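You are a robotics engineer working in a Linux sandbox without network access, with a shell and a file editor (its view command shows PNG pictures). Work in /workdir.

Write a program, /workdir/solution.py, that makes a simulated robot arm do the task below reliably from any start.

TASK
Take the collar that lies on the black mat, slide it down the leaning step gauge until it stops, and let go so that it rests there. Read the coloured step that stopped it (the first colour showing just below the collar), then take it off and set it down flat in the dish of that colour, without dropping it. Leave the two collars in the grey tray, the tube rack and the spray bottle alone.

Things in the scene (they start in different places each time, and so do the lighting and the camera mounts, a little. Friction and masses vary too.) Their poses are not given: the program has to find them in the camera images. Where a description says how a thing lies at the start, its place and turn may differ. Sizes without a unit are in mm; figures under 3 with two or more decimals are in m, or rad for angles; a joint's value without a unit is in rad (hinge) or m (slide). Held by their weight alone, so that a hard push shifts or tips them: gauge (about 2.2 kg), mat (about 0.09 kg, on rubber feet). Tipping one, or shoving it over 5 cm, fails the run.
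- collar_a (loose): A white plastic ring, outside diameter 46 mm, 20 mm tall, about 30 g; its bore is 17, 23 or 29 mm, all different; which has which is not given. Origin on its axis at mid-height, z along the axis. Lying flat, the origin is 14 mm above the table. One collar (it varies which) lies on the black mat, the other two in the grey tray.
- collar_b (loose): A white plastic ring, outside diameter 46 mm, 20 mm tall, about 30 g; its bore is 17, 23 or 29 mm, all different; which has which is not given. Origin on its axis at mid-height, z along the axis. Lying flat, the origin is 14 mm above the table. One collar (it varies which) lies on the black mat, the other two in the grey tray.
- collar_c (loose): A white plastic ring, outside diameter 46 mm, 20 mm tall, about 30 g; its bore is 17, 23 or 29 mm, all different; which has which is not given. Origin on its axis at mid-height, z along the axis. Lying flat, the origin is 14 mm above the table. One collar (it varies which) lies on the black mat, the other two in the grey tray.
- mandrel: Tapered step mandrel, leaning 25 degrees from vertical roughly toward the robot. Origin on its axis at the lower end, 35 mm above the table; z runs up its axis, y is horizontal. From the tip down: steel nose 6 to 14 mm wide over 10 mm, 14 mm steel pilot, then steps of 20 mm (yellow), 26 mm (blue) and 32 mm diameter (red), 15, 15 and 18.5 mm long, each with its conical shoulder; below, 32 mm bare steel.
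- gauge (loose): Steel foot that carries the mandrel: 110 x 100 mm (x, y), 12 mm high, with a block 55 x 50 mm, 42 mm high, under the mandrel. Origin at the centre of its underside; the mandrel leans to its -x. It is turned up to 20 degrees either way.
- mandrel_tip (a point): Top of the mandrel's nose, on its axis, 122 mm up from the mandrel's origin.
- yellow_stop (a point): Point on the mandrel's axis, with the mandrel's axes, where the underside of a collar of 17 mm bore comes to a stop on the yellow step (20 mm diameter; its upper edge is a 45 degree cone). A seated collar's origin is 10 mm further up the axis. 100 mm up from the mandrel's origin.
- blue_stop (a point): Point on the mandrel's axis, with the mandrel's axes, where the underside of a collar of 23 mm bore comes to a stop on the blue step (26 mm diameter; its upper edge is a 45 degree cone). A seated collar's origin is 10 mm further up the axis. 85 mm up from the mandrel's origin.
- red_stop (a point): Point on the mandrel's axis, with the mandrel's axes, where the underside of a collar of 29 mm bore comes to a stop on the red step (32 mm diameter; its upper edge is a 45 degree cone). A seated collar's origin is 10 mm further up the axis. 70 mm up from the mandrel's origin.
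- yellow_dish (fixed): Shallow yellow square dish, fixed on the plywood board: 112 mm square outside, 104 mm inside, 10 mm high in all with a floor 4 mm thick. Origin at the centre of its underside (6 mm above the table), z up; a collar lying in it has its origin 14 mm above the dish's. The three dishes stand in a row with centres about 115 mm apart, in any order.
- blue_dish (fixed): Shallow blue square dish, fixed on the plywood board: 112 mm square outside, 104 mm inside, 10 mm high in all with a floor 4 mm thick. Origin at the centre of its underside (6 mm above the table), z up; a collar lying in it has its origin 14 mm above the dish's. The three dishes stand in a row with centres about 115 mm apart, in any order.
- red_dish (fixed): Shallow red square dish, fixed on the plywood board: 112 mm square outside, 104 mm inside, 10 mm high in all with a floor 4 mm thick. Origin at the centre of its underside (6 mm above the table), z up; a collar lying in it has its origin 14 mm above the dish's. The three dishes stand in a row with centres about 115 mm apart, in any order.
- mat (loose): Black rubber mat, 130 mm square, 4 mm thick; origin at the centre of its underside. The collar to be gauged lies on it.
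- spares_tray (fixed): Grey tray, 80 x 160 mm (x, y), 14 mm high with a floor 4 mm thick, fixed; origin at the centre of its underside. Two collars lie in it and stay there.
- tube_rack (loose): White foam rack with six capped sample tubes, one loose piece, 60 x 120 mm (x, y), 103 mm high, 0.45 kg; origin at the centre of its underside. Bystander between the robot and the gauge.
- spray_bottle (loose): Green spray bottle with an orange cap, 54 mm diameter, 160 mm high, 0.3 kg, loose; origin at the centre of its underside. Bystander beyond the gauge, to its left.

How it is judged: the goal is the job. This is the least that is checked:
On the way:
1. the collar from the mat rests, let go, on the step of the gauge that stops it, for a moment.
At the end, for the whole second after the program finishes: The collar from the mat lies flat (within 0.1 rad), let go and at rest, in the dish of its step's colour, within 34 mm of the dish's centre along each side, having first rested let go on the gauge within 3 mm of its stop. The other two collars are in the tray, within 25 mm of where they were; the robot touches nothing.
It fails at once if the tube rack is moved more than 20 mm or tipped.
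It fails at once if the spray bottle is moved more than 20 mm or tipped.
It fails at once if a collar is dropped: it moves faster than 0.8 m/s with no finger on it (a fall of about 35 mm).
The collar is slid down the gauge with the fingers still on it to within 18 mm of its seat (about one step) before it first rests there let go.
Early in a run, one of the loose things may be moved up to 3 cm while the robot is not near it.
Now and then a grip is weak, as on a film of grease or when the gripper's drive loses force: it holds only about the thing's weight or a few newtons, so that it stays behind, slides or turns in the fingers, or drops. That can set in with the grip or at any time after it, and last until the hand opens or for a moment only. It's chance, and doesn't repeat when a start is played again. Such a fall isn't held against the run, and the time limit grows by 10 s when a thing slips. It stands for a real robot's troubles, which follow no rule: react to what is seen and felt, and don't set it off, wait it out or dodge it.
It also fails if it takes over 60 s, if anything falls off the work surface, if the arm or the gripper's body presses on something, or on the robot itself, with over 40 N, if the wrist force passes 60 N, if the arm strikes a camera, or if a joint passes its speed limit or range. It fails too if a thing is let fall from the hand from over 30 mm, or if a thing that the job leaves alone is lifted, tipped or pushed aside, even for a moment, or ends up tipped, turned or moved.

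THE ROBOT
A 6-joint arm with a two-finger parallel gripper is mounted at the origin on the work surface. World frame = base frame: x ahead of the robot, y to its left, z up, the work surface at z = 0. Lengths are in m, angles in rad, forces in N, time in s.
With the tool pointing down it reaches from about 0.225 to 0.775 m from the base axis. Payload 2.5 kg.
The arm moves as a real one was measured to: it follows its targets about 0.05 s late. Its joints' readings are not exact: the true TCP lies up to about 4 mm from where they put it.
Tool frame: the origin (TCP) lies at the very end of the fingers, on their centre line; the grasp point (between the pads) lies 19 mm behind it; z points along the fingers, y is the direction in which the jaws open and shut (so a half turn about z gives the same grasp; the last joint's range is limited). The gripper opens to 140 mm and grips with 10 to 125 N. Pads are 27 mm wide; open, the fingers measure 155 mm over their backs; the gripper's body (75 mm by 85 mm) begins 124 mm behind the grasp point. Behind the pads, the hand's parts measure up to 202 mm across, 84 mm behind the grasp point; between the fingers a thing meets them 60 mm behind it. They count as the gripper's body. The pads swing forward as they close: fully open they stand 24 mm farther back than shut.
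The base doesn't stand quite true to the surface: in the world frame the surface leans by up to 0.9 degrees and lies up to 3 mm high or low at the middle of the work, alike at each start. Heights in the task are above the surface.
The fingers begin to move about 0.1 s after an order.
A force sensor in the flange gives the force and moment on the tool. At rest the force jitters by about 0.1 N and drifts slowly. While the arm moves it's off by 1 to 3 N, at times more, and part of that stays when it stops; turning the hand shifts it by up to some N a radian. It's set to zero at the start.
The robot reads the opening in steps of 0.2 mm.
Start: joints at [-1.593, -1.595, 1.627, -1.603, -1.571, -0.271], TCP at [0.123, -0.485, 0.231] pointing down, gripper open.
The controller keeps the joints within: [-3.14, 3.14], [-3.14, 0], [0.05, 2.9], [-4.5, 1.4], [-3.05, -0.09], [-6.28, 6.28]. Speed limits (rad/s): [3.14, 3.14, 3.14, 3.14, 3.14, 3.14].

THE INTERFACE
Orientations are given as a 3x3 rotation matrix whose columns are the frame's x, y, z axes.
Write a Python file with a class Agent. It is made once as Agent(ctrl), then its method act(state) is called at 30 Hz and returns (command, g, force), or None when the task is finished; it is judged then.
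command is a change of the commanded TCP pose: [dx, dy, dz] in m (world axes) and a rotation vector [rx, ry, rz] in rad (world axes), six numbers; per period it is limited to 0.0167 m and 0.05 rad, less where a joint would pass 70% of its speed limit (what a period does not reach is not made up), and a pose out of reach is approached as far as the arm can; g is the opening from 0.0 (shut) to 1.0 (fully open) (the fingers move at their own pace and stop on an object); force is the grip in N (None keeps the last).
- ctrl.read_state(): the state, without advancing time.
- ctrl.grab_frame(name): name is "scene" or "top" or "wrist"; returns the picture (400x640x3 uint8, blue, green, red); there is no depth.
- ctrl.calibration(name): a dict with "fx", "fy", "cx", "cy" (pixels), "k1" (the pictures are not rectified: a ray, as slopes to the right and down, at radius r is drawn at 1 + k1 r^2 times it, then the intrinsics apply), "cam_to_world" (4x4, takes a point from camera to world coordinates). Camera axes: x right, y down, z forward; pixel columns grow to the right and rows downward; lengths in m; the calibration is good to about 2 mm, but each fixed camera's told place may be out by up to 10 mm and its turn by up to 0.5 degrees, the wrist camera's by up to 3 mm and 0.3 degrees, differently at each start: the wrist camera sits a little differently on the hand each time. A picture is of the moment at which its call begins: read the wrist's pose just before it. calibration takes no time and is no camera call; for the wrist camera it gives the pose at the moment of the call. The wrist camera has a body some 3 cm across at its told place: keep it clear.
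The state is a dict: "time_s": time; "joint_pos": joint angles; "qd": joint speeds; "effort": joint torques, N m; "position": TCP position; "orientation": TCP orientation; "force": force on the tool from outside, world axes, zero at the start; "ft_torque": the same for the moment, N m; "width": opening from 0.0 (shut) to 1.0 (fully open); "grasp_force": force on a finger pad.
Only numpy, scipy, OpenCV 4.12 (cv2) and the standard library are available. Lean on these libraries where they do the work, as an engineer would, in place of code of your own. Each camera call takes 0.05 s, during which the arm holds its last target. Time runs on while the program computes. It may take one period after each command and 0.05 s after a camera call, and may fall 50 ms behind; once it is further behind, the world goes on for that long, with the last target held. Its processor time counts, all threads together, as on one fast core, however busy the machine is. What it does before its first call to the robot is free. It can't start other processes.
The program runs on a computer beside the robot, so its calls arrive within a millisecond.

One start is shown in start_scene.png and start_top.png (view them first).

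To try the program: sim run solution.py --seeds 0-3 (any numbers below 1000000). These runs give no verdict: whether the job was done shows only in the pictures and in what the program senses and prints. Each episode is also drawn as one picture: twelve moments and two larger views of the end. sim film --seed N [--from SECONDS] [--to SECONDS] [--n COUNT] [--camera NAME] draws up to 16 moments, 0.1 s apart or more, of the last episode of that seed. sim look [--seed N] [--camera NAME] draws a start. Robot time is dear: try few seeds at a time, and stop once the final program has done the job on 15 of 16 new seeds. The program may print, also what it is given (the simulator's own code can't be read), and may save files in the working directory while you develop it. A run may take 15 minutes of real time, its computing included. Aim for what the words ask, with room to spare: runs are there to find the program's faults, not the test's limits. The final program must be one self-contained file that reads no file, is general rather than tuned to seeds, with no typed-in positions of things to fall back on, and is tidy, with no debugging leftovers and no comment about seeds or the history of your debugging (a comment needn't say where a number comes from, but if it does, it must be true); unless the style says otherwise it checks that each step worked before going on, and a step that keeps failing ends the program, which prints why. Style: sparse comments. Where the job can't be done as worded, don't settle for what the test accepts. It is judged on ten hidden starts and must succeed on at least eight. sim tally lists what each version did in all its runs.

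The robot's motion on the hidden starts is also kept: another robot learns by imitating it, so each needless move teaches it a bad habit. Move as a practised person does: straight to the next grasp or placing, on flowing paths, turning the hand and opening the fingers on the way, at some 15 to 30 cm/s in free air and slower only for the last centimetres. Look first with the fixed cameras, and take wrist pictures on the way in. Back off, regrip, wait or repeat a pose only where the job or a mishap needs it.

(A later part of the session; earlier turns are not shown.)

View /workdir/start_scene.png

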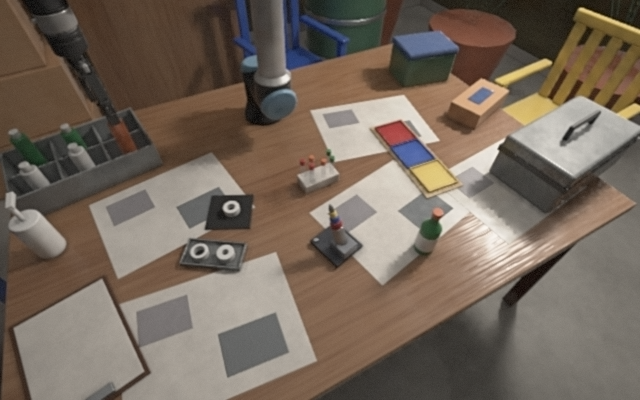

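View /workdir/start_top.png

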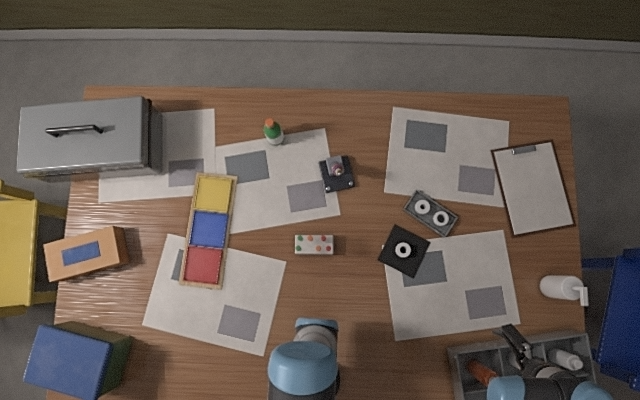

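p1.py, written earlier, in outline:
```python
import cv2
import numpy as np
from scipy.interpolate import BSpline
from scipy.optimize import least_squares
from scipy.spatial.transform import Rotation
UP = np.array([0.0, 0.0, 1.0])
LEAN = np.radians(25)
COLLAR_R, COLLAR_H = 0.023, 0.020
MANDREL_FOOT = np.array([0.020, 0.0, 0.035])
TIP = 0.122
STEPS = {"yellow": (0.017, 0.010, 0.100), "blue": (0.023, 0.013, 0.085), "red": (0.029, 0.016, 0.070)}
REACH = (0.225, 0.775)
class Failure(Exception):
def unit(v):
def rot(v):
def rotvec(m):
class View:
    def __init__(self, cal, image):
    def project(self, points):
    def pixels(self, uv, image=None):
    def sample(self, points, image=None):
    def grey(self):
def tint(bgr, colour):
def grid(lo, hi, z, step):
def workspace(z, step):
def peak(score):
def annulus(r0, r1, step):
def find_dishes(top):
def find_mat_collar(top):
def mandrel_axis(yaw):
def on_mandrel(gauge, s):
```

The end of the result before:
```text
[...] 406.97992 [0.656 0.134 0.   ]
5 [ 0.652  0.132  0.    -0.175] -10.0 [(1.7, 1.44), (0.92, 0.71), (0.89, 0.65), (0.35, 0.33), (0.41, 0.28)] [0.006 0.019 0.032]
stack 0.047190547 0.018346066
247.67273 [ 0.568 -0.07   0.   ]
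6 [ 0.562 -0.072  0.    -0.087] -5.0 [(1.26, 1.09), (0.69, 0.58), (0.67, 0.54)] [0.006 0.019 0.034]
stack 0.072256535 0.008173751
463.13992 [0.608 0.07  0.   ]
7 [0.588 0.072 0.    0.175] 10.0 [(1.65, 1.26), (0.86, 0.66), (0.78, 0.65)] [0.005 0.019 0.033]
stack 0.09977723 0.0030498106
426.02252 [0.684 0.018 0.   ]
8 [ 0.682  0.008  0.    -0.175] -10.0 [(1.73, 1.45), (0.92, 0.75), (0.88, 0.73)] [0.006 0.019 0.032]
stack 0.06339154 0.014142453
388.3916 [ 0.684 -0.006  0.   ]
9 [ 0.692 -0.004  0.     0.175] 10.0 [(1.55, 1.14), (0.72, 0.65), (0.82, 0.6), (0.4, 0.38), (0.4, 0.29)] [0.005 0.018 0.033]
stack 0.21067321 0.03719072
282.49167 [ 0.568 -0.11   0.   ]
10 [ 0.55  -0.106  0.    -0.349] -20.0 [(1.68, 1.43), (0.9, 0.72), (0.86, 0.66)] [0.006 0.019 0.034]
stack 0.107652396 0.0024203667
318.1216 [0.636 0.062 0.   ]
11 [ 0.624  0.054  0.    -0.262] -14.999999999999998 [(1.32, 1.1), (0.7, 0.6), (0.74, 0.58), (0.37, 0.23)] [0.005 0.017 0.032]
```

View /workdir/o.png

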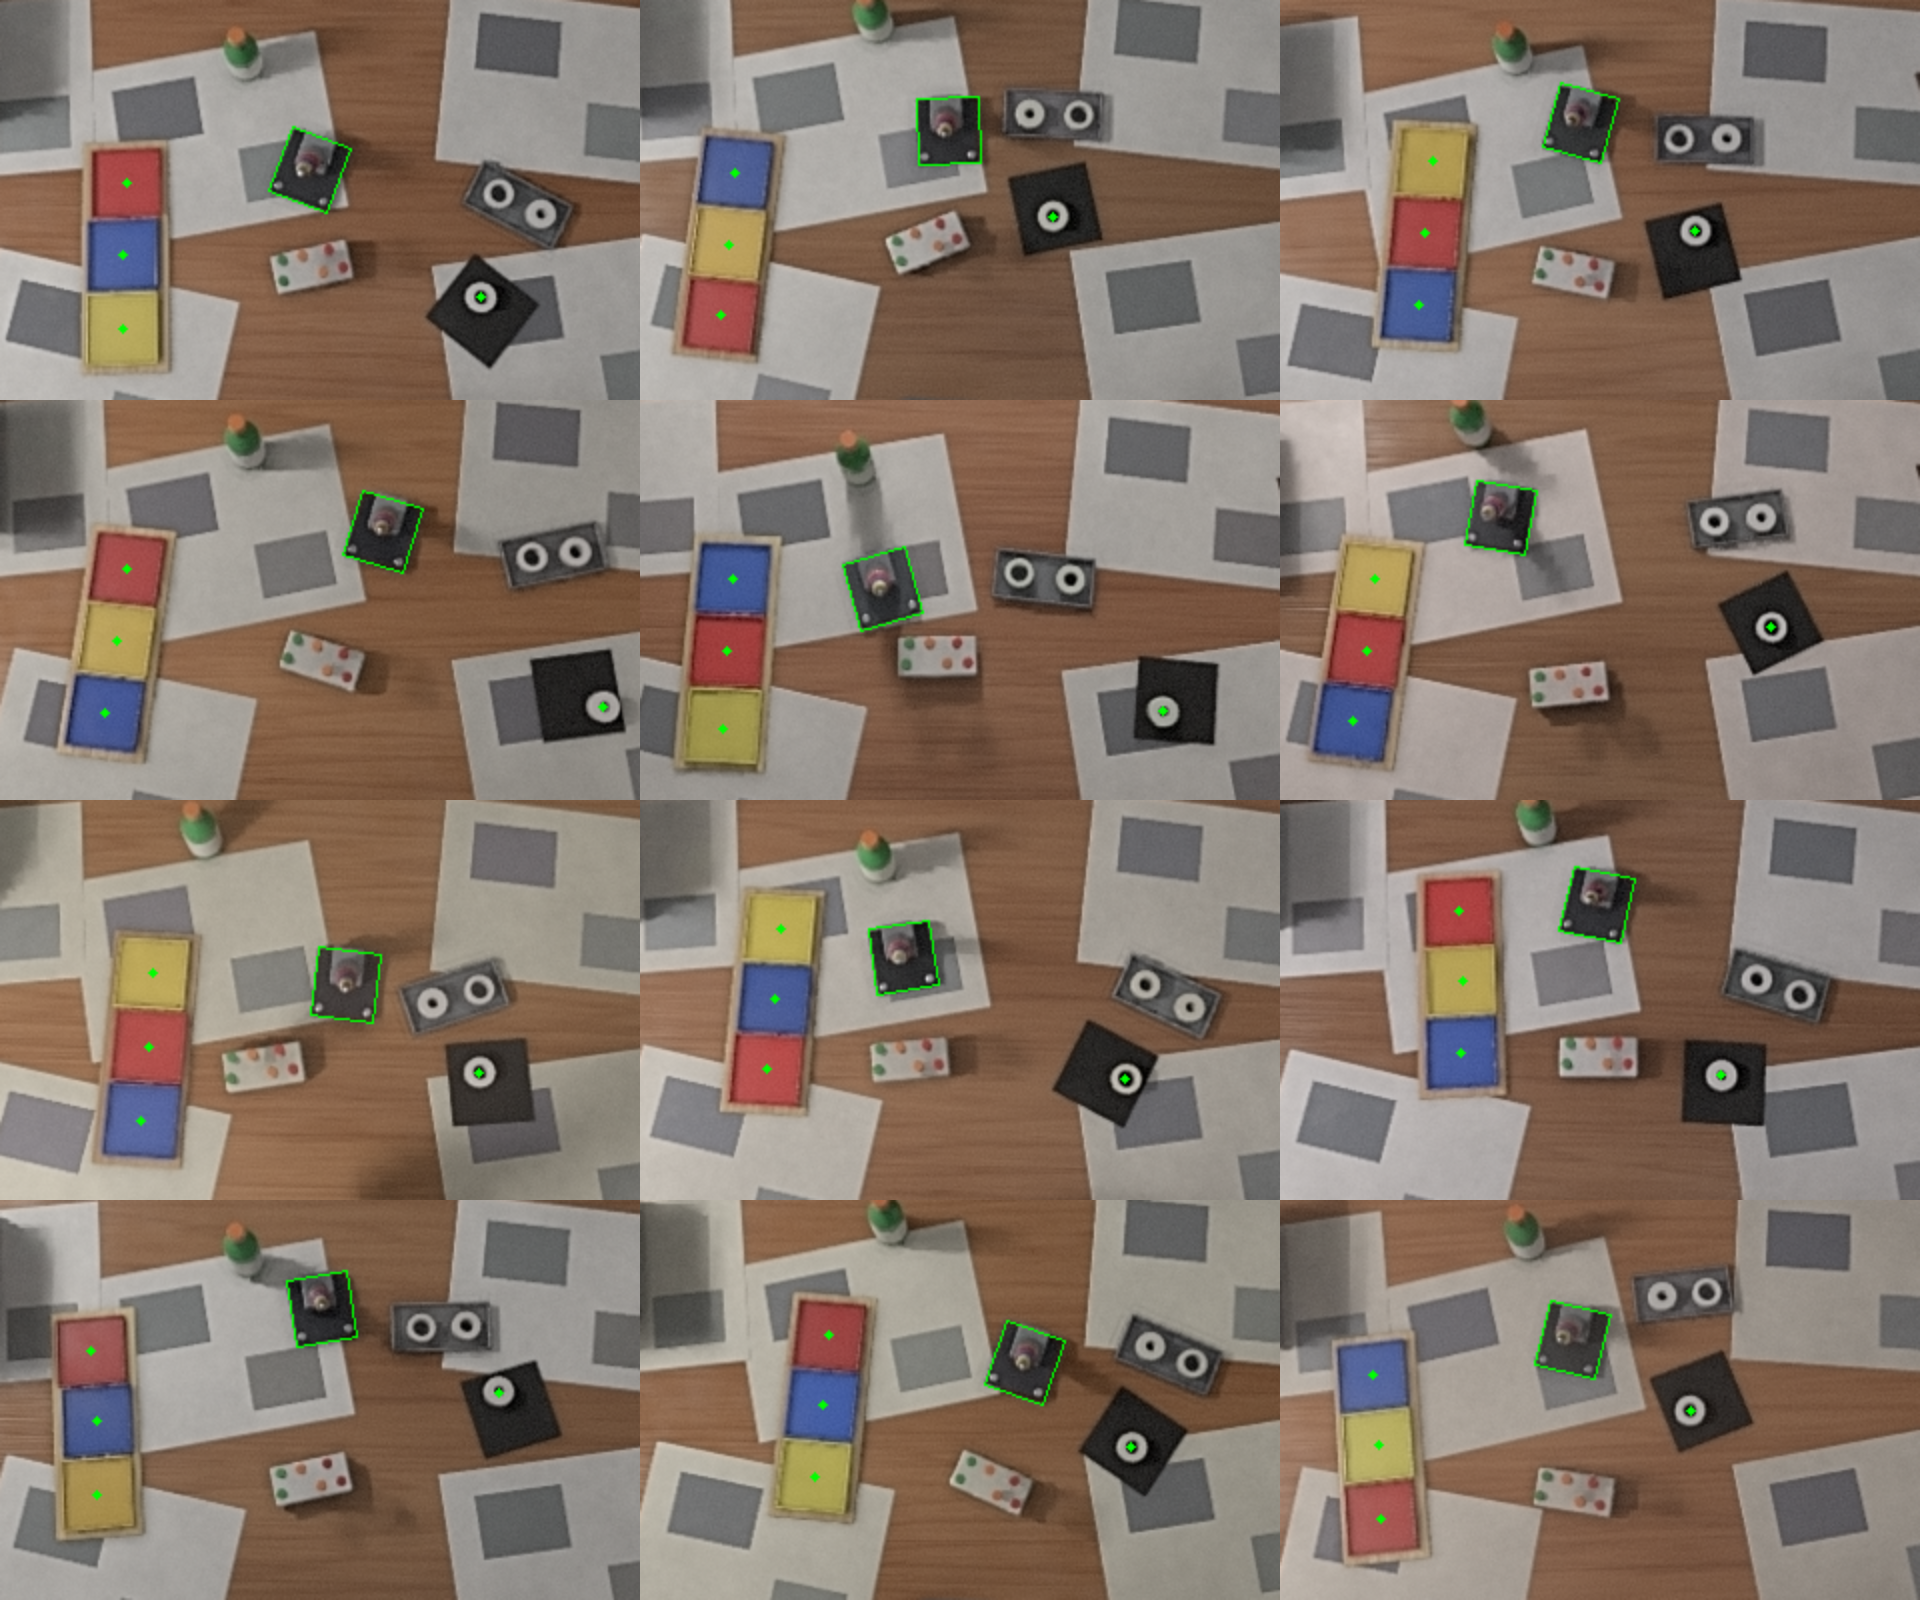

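```bash
cd /workdir; mkdir -p L; (cat p1.py; cat <<'E'

import pickle,os
DT=1/30
def tool_frame(yaw,lean=0.0):
    return rot(UP*yaw)@rot([0,-lean,0])@np.diag([1.,-1,-1])
class Agent:
    def __init__(s,c):
        s.c=c; s.gen=None; s.log=[]; s.pics=[]; s.g=1.0; s.f=30
    def look(s,n):
        st=s.c.read_state();cal=s.c.calibration(n);im=s.c.grab_frame(n)
        s.pics.append((n,st,cal,im));return View(cal,im)
    def act(s,st):
        s.st=st
        if s.gen is None:
            s.p=st['position'].copy();s.R=st['orientation'].copy();s.gen=s.job()
        p,R=s.p.copy(),s.R.copy()
        try: next(s.gen)
        except StopIteration:
            pickle.dump((s.log,s.pics),open(f'L/a{len(os.listdir("L"))}.pkl','wb'));return None
        s.log.append((st,s.p.copy(),s.R.copy(),s.g))
        return np.r_[s.p-p,rotvec(s.R@R.T)],s.g,s.f
    def move(s,pts,R,T,every=0):
        pts=np.array([s.p]+pts);k=len(pts)-1
        sp=BSpline([0]*(k+1)+[1]*(k+1),pts,k);R0=s.R;w=rotvec(R@R0.T);n=int(T*30)
        for i in range(1,n+1):
            if every and i%every==0: s.look('wrist')
            u=i/n;u=u*u*(3-2*u);s.p=sp(u);s.R=rot(w*min(1,u*1.1))@R0;yield
    def wait(s,T):
        for i in range(int(T*30)): yield
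    def job(s):
        top=s.look('top');sc=s.look('scene')
        c=find_mat_collar(top)[0][2];G=find_gauge(sc,top);print(c,G)
        s.g=.6
        yield from s.move([np.r_[c[:2],.25],np.r_[c[:2],.18],np.r_[c[:2],.05]],tool_frame(G[3]-.3),2.4,8)
        yield from s.wait(.3)
        v=s.look('wrist')
        P=grid(c-.05,c+.05,.024,.001);val=np.log(v.sample(P).max(-1)+15)
        sc_=cv2.filter2D(val,-1,annulus(.017,.0225,.001))-cv2.filter2D(val,-1,annulus(.0235,.029,.001))
        c=P[peak(sc_)];print(c)
        yield from s.move([np.r_[c[:2],.03],np.r_[c[:2],.009]],s.R,.7)
        yield from s.wait(.2);s.look('wrist')
        s.g=0
        yield from s.wait(1.);s.look('wrist')
        a=mandrel_axis(G[3]);t=on_mandrel(G,TIP+.04)
        yield from s.move([s.p+UP*.22,t+a*.08,t],tool_frame(G[3],LEAN),2.4,8)
        yield from s.wait(.5);s.look('wrist');s.look('scene');s.look('top')
        yield from s.move([t-a*.025],s.R,.6)
        yield from s.wait(.3);s.look('wrist')
E
) > probe2.py; sim run probe2.py --seeds 0-0;sim run probe2.py --seeds 4-4; sim run probe2.py --seeds 6-6; ls pics
cat > v.py <<'E'
import pickle,sys,cv2,numpy as np
log,pics=pickle.load(open(sys.argv[1],'rb'))[:2]
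o=[]
for n,st,cal,im in pics:
    if n=='wrist':
        im=im.copy();cv2.putText(im,'%.2f'%st['time_s'],(5,20),0,.7,(0,255,0),2);o.append(im)
o=o[int(sys.argv[2]):][:16]
while len(o)%4:o.append(o[0]*0)
cv2.imwrite('o.png',np.vstack([np.hstack(o[i:i+4]) for i in range(0,len(o),4)]))
E
python3 v.py L/a0.pkl -16
```

View /workdir/o.png

```text
seed 0: ran (11.05 s)
  peaks (forces smoothed over 0.04 s; joint_speed as a share of its limit): {'wrist_N': 7.86, 'joint_speed': 0.25}
  printed:
    stack 0.069771074 0.052752797
    370.91223 [0.568 0.006 0.   ]
    [ 0.37  -0.272  0.024] [ 0.572      -0.006       0.         -0.34906585]
    [ 0.37  -0.277  0.024]
seed 0 drawn, picture: /workdir/pics/film_13_0.png
1 run
seed 4: ran (11.05 s)
  peaks (forces smoothed over 0.04 s; joint_speed as a share of its limit): {'wrist_N': 8.32, 'joint_speed': 0.33}
  printed:
    stack 0.08130321 0.008708839
    392.1518 [0.664 0.01  0.   ]
    [ 0.481 -0.176  0.024] [ 0.662       0.002       0.         -0.30543262]
    [ 0.491 -0.186  0.024]
seed 4 drawn, picture: /workdir/pics/film_14_4.png
1 run
seed 6: ran (11.05 s)
  peaks (forces smoothed over 0.04 s; joint_speed as a share of its limit): {'wrist_N': 6.66, 'joint_speed': 0.25}
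  printed:
    stack 0.044430833 0.01913659
    250.719 [ 0.568 -0.07   0.   ]
    [ 0.427 -0.281  0.024] [ 0.562      -0.072       0.         -0.08726646]
    [ 0.429 -0.283  0.024]
seed 6 drawn, picture: /workdir/pics/film_15_6.png
1 run
film_13_0.png
film_14_4.png
film_15_6.png
```

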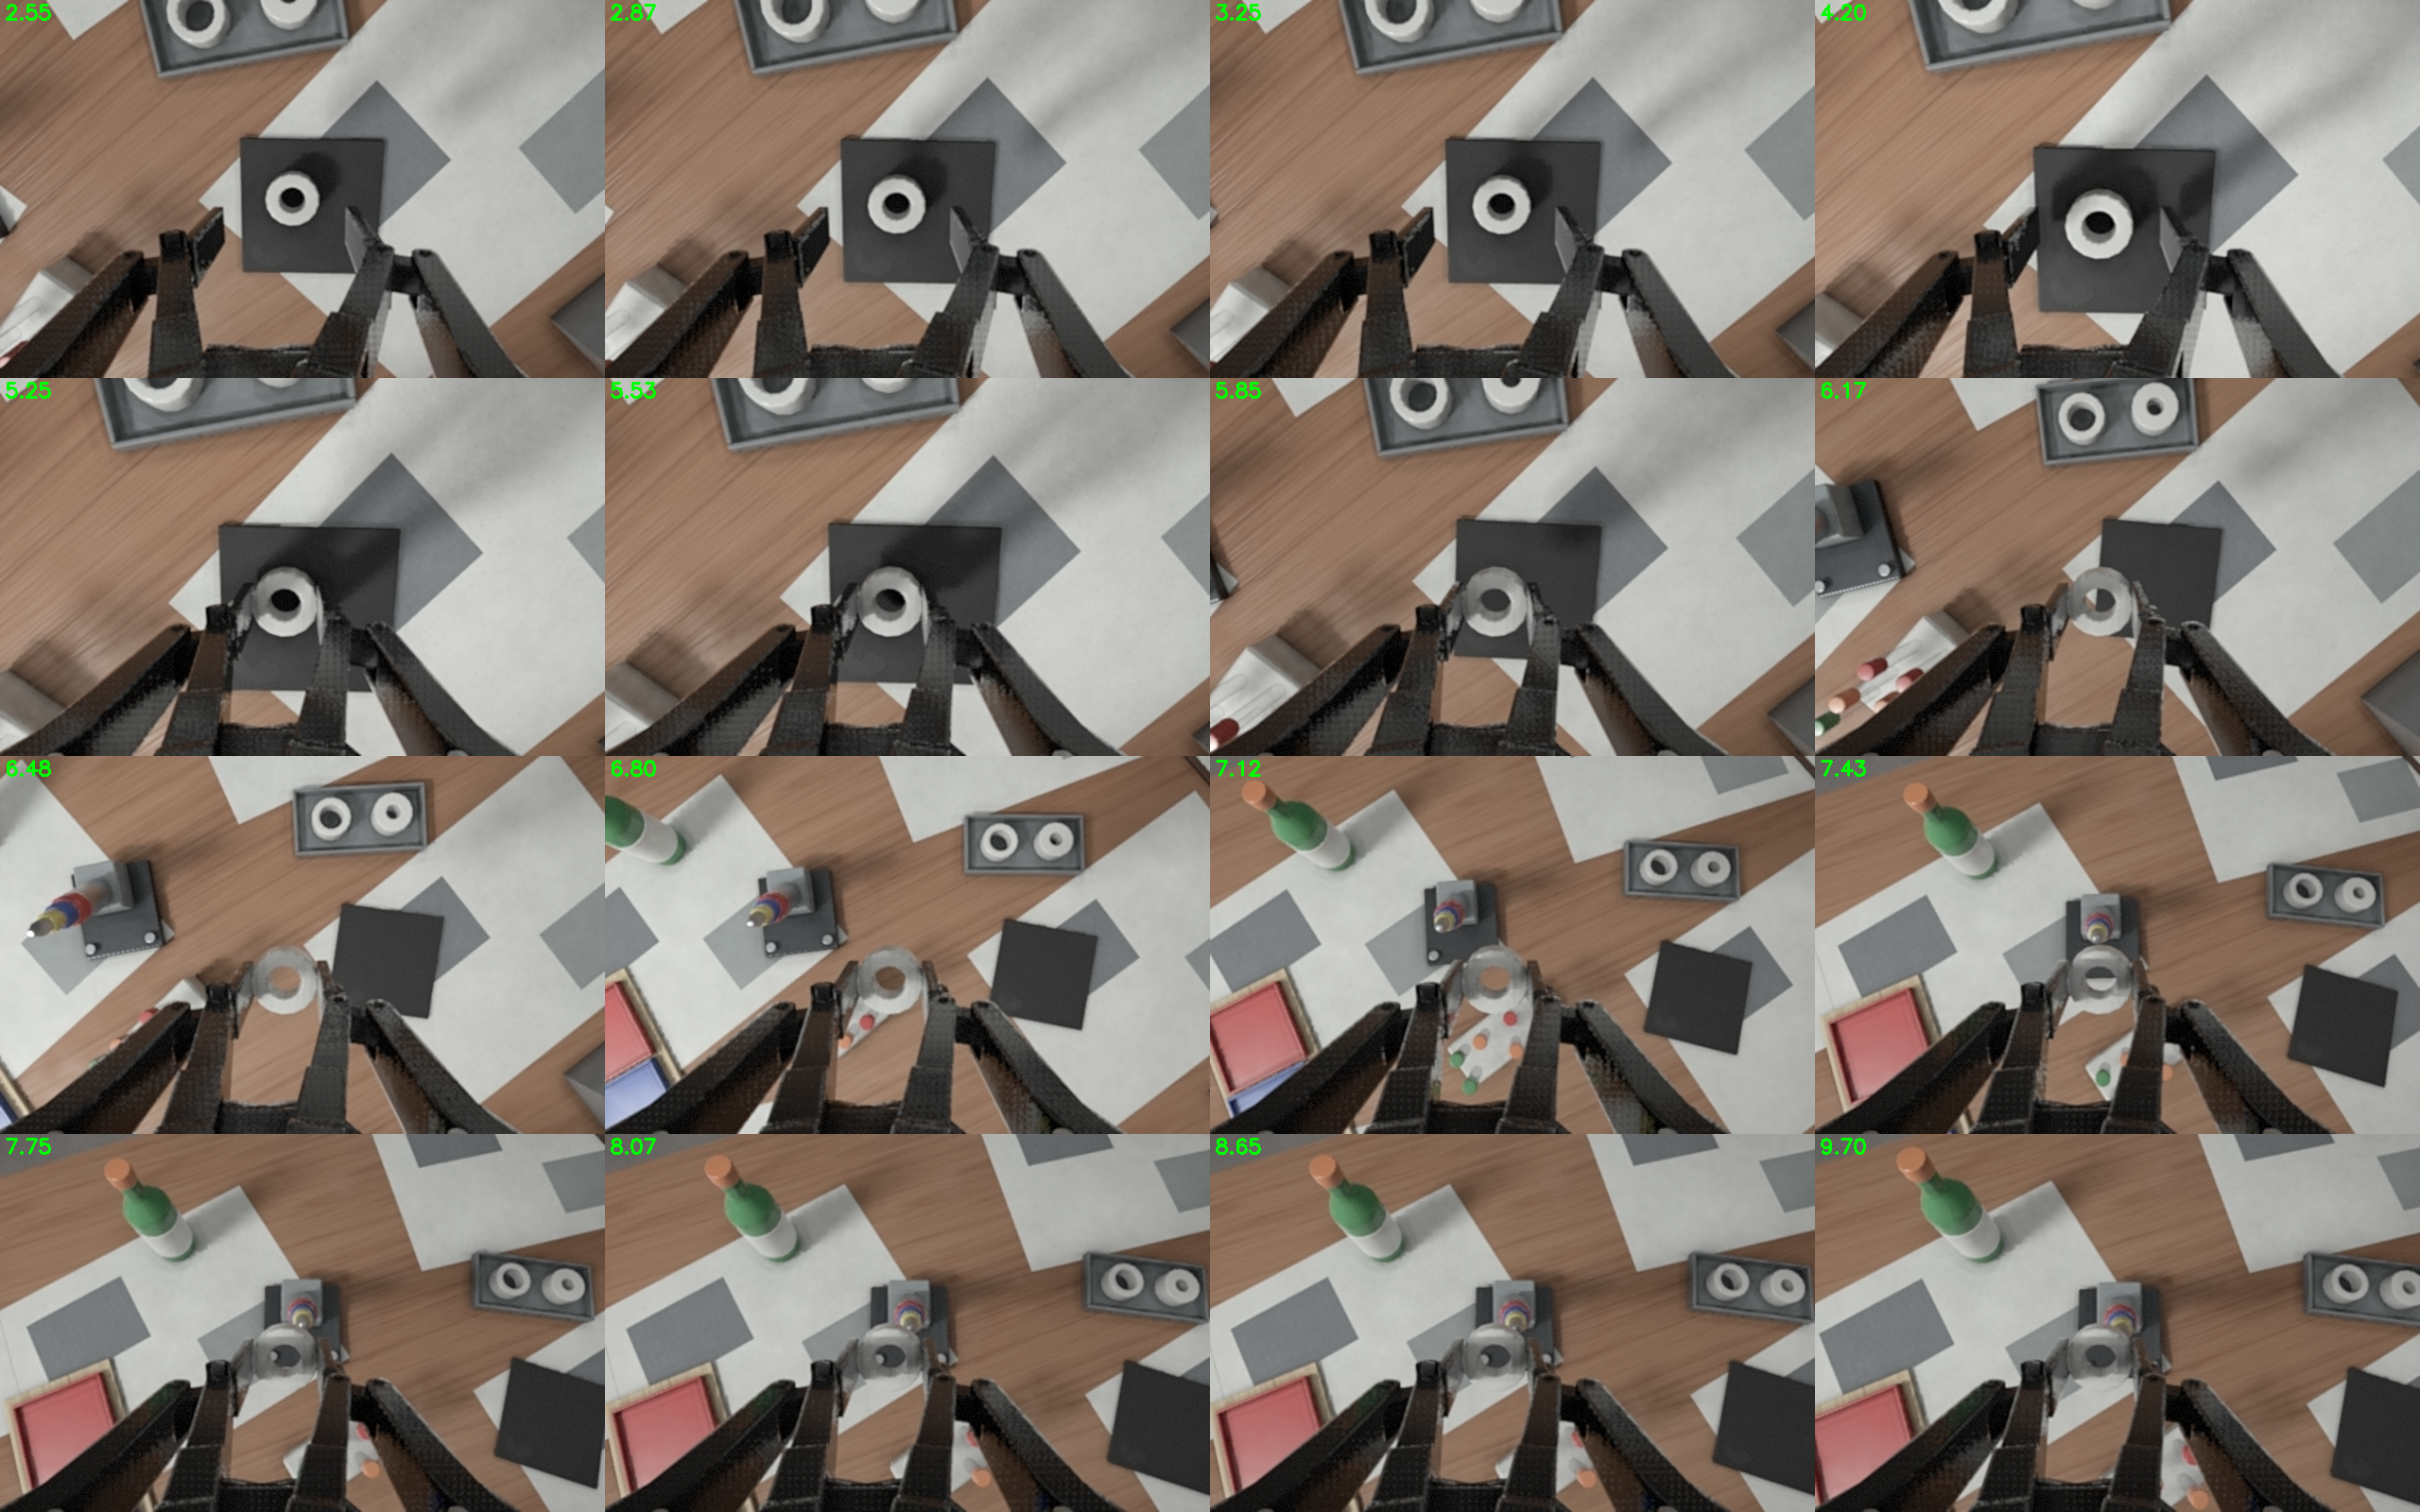

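```bash
cd /workdir; cat > v2.py <<'E'
from p1 import *
import pickle
np.set_printoptions(precision=2,suppress=True,linewidth=170)
o=[]
for f,G in zip(range(3),[[.572,-.006,0,-.349],[.662,.002,0,-.305],[.562,-.072,0,-.087]]):
    log,pics=pickle.load(open(f'L/a{f}.pkl','rb'))
    W=[p for p in pics if p[0]=='wrist']
    for i in (-8,-7,-5,-2):
        n,st,cal,im=W[i];u=View(cal,im).project(on_mandrel(np.array(G),.05))
        o.append(cv2.resize(cv2.getRectSubPix(im,(170,170),(u[0],u[1]+15)),(510,510),interpolation=cv2.INTER_CUBIC))
cv2.imwrite('o.png',np.vstack([np.hstack(o[i:i+4]) for i in range(0,len(o),4)]))
log,pics=pickle.load(open(f'L/a0.pkl','rb'))
for i,(st,p,R,g) in enumerate(log):
    if i and (i%6==0 or 28<i<44 or 108<i<130): print('%.3f'%st['time_s'],(log[i-1][1]-st['position'])*1e3,'v %.3f'%(np.linalg.norm(st['position']-log[i-1][0]['position'])/(st['time_s']-log[i-1][0]['time_s'])),st['force'],st['ft_torque'],'%.1f %.1f'%(st['width']*140,st['grasp_force']))
E
python3 v2.py
```

View /workdir/o.png

```text
0.300 [5.22 4.42 0.52] v 0.132 [-2.54 -1.24  0.35] [-0.17  0.19 -0.01] 117.6 0.0
0.550 [9.08 7.81 0.45] v 0.268 [-1.59  0.36 -2.11] [-0.04  0.11  0.01] 84.1 0.0
0.800 [10.47  9.11 -0.28] v 0.296 [-3.07 -0.38 -1.24] [-0.1   0.17 -0.  ] 84.1 0.0
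1.050 [ 6.24  5.33 -1.33] v 0.179 [-7.77 -4.77  0.87] [-0.69  0.89 -0.  ] 84.1 0.0
1.217 [ 7.99  7.01 -2.96] v 0.274 [-0.34  0.99 -1.23] [0.05 0.02 0.01] 84.1 0.0
1.250 [ 7.55  6.63 -3.23] v 0.264 [-2.72  0.25  0.59] [ 0.04  0.02 -0.  ] 84.1 0.0
1.283 [ 7.12  6.24 -3.51] v 0.254 [-4.1   0.68  0.64] [0.07 0.05 0.01] 84.1 0.0
1.367 [ 4.43  3.52 -2.47] v 0.139 [-7.28 -1.55  0.98] [-0.46  0.68  0.01] 84.1 0.0
1.400 [ 5.89  5.29 -3.89] v 0.142 [-4.37  0.82  0.73] [-0.17  0.29  0.02] 84.1 0.0
1.433 [ 5.9   5.42 -4.38] v 0.203 [-2.75 -1.37  0.15] [-0.01  0.11 -0.  ] 84.1 0.0
1.467 [ 5.55  5.04 -4.64] v 0.213 [-2.85  0.33 -0.07] [0.05 0.07 0.  ] 84.1 0.0
1.500 [ 5.11  4.58 -4.85] v 0.209 [-2.56  2.19  0.14] [0.08 0.06 0.02] 84.1 0.0
1.533 [ 4.68  4.15 -5.07] v 0.200 [-4.57  1.3  -0.44] [0.06 0.09 0.01] 84.1 0.0
1.567 [ 4.26  3.77 -5.29] v 0.192 [-4.37  0.59  0.19] [0.07 0.08 0.02] 84.1 0.0
1.600 [ 3.85  3.41 -5.51] v 0.187 [-3.11  1.91  0.28] [0.06 0.06 0.01] 84.1 0.0
1.683 [ 2.42  1.62 -3.63] v 0.105 [-6.54 -1.5   2.41] [-0.23  0.44  0.01] 84.1 0.0
1.717 [ 2.85  2.79 -5.69] v 0.105 [-3.67  0.8   1.85] [-0.11  0.19  0.02] 84.1 0.0
1.750 [ 2.72  2.8  -6.33] v 0.156 [-4.06  1.2  -0.07] [0.01 0.13 0.03] 84.1 0.0
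1.783 [ 2.48  2.46 -6.45] v 0.172 [-6.17  0.96  0.18] [0.04 0.11 0.02] 84.1 0.0
2.000 [ 1.05  0.3  -4.16] v 0.099 [-5.65 -0.69  3.03] [-0.06  0.29  0.02] 84.1 0.0
2.200 [ 0.39  0.36 -6.59] v 0.162 [-6.95 -0.32  0.16] [0.04 0.18 0.04] 84.1 0.0
2.450 [ 0.04  0.1  -5.55] v 0.141 [-5.88  0.51 -0.56] [-0.    0.19  0.03] 84.1 0.0
2.700 [-0.1   0.14 -3.51] v 0.080 [-5.87 -0.14 -0.97] [-0.04  0.21  0.03] 84.1 0.0
2.950 [ 0.09 -0.11 -0.02] v 0.014 [-5.16 -0.45  0.25] [-0.02  0.16  0.03] 84.1 0.0
3.150 [ 0.   -0.    0.01] v 0.000 [-4.87 -0.51 -0.48] [-0.02  0.16  0.03] 84.1 0.0
3.400 [-0.06 -0.21 -1.42] v 0.018 [-5.87 -0.62  1.02] [0.01 0.18 0.03] 84.1 0.0
3.600 [-0.07 -0.48 -3.56] v 0.080 [-6.44 -0.8  -1.01] [-0.04  0.2   0.03] 84.1 0.0
3.800 [ 0.02 -0.2  -3.21] v 0.083 [-5.42 -1.3   0.51] [-0.05  0.2   0.03] 84.1 0.0
4.000 [ 0.09 -0.1  -0.44] v 0.028 [-6.64  0.12 -0.6 ] [-0.01  0.2   0.04] 84.1 0.0
4.200 [ 0.01 -0.01  0.02] v 0.001 [-5.74  0.04  0.28] [0.   0.19 0.03] 84.1 0.0
4.283 [0. 0. 0.] v 0.000 [-5.59 -0.07 -0.16] [-0.01  0.18  0.03] 84.1 0.0
4.317 [-0. -0.  0.] v 0.000 [-5.6   0.18  0.06] [-0.    0.18  0.03] 84.1 0.0
4.350 [0. 0. 0.] v 0.000 [-5.62 -0.2   0.25] [-0.01  0.17  0.04] 84.1 0.0
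4.383 [ 0.  0. -0.] v 0.000 [-5.51 -0.29 -0.13] [-0.01  0.18  0.03] 78.0 0.0
4.417 [-0.  0. -0.] v 0.000 [-5.51  0.13 -0.08] [-0.01  0.18  0.03] 69.9 0.0
4.450 [-0. -0.  0.] v 0.000 [-5.61  0.06 -0.09] [-0.    0.17  0.04] 61.6 0.0
4.483 [ 0.  0. -0.] v 0.000 [-5.68  0.02 -0.1 ] [-0.    0.18  0.04] 53.3 0.0
4.517 [-0.02 -0.01 -0.  ] v 0.001 [-6.76  2.14 10.55] [ 0.73  0.38 -0.02] 45.2 14.3
4.550 [-0.11  0.07 -0.23] v 0.008 [-7.7   2.87  8.62] [1.07 0.86 0.01] 44.3 28.9
4.583 [-0.1   0.06 -0.25] v 0.001 [-7.13  2.07  7.11] [0.83 0.7  0.  ] 44.1 29.0
4.617 [-0.1   0.05 -0.25] v 0.000 [-7.43  1.7   6.85] [0.81 0.69 0.01] 44.1 29.0
4.650 [-0.11  0.06 -0.26] v 0.000 [-7.12  2.13  6.92] [0.81 0.67 0.  ] 44.1 29.0
4.683 [-0.11  0.06 -0.26] v 0.000 [-7.54  1.81  7.25] [0.79 0.67 0.01] 44.1 29.0
4.717 [-0.1   0.05 -0.25] v 0.000 [-7.25  2.03  6.9 ] [0.79 0.67 0.01] 44.1 29.0
4.750 [-0.1   0.05 -0.25] v 0.000 [-7.2   1.72  7.19] [0.8  0.68 0.01] 44.1 29.1
4.783 [-0.1   0.05 -0.25] v 0.000 [-7.34  1.96  6.67] [0.79 0.66 0.01] 44.1 29.1
4.817 [-0.1   0.05 -0.25] v 0.000 [-7.25  1.98  6.81] [0.8  0.66 0.  ] 44.1 29.1
4.850 [-0.1   0.05 -0.25] v 0.000 [-7.22  1.69  6.83] [0.8  0.67 0.01] 44.1 29.1
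4.883 [-0.1   0.05 -0.25] v 0.000 [-7.39  2.01  6.89] [0.8  0.68 0.01] 44.1 29.1
4.917 [-0.1   0.05 -0.25] v 0.000 [-7.07  2.13  7.06] [0.8  0.66 0.01] 44.1 29.1
4.950 [-0.1   0.05 -0.25] v 0.000 [-7.16  2.06  6.84] [0.81 0.67 0.01] 44.1 29.1
5.050 [-0.1   0.05 -0.25] v 0.000 [-7.5   1.89  7.  ] [0.78 0.67 0.02] 44.1 29.1
5.250 [-0.1   0.05 -0.25] v 0.000 [-7.48  1.56  6.83] [0.8  0.68 0.01] 44.1 29.1
5.500 [ 0.24 -0.01  4.76] v 0.089 [-6.52 -1.51 -2.03] [-0.04  0.2   0.03] 44.1 29.6
5.750 [0.75 1.33 8.35] v 0.187 [-5.49 -2.1  -0.8 ] [-0.06  0.25  0.03] 44.1 29.6
6.000 [2.1  3.96 9.94] v 0.221 [-4.39 -0.68 -1.47] [-0.09  0.36  0.02] 44.1 29.6
6.250 [1.93 5.54 5.29] v 0.166 [-8.05 -6.97 -5.86] [-0.68  0.65 -0.08] 44.1 29.7
6.450 [ 4.58 10.5   6.89] v 0.317 [-6.87 -1.28 -1.81] [ 0.03  0.54 -0.  ] 44.1 29.7
6.700 [ 5.42 11.79  4.25] v 0.326 [-3.7  -2.2  -0.11] [0.1  0.62 0.  ] 44.1 29.7
6.950 [ 5.41 10.87  1.44] v 0.268 [-7.67 -2.9  -1.17] [ 0.06  0.78 -0.03] 44.1 29.7
7.200 [ 3.28  4.86 -0.54] v 0.134 [-8.33 -6.34 -2.15] [-0.44  1.05 -0.25] 44.1 29.7
7.400 [ 3.39  4.51 -2.29] v 0.161 [-7.09 -1.65 -1.52] [0.26 0.95 0.  ] 44.1 29.7
7.650 [ 2.19  1.58 -2.5 ] v 0.099 [-8.13 -2.68 -3.88] [ 0.29  1.12 -0.  ] 44.1 29.7
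7.900 [ 0.92  0.07 -1.87] v 0.048 [-6.69 -1.51 -2.77] [ 0.22  1.03 -0.01] 44.1 29.7
8.150 [ 0.11 -0.01  0.06] v 0.008 [-6.74 -2.01 -3.04] [ 0.21  1.04 -0.02] 44.1 29.7
8.350 [ 0.02 -0.    0.04] v 0.000 [-6.87 -2.47 -2.67] [ 0.21  1.04 -0.02] 44.1 29.7
8.550 [ 0.02 -0.01  0.04] v 0.000 [-6.96 -2.3  -3.1 ] [ 0.21  1.04 -0.02] 44.1 29.7
8.900 [ 0.39 -0.16 -1.08] v 0.014 [-7.17 -2.7  -2.91] [ 0.2   1.04 -0.02] 44.1 29.7
9.100 [ 1.01 -0.38 -2.41] v 0.060 [-7.44 -2.54 -3.5 ] [ 0.2   1.05 -0.02] 44.1 29.7
9.300 [ 0.75 -0.26 -1.44] v 0.049 [-6.62 -2.85 -3.87] [ 0.21  1.04 -0.02] 44.1 29.7
9.500 [0.05 0.01 0.16] v 0.002 [-7.25 -2.61 -3.86] [ 0.19  1.06 -0.02] 44.1 29.7
```

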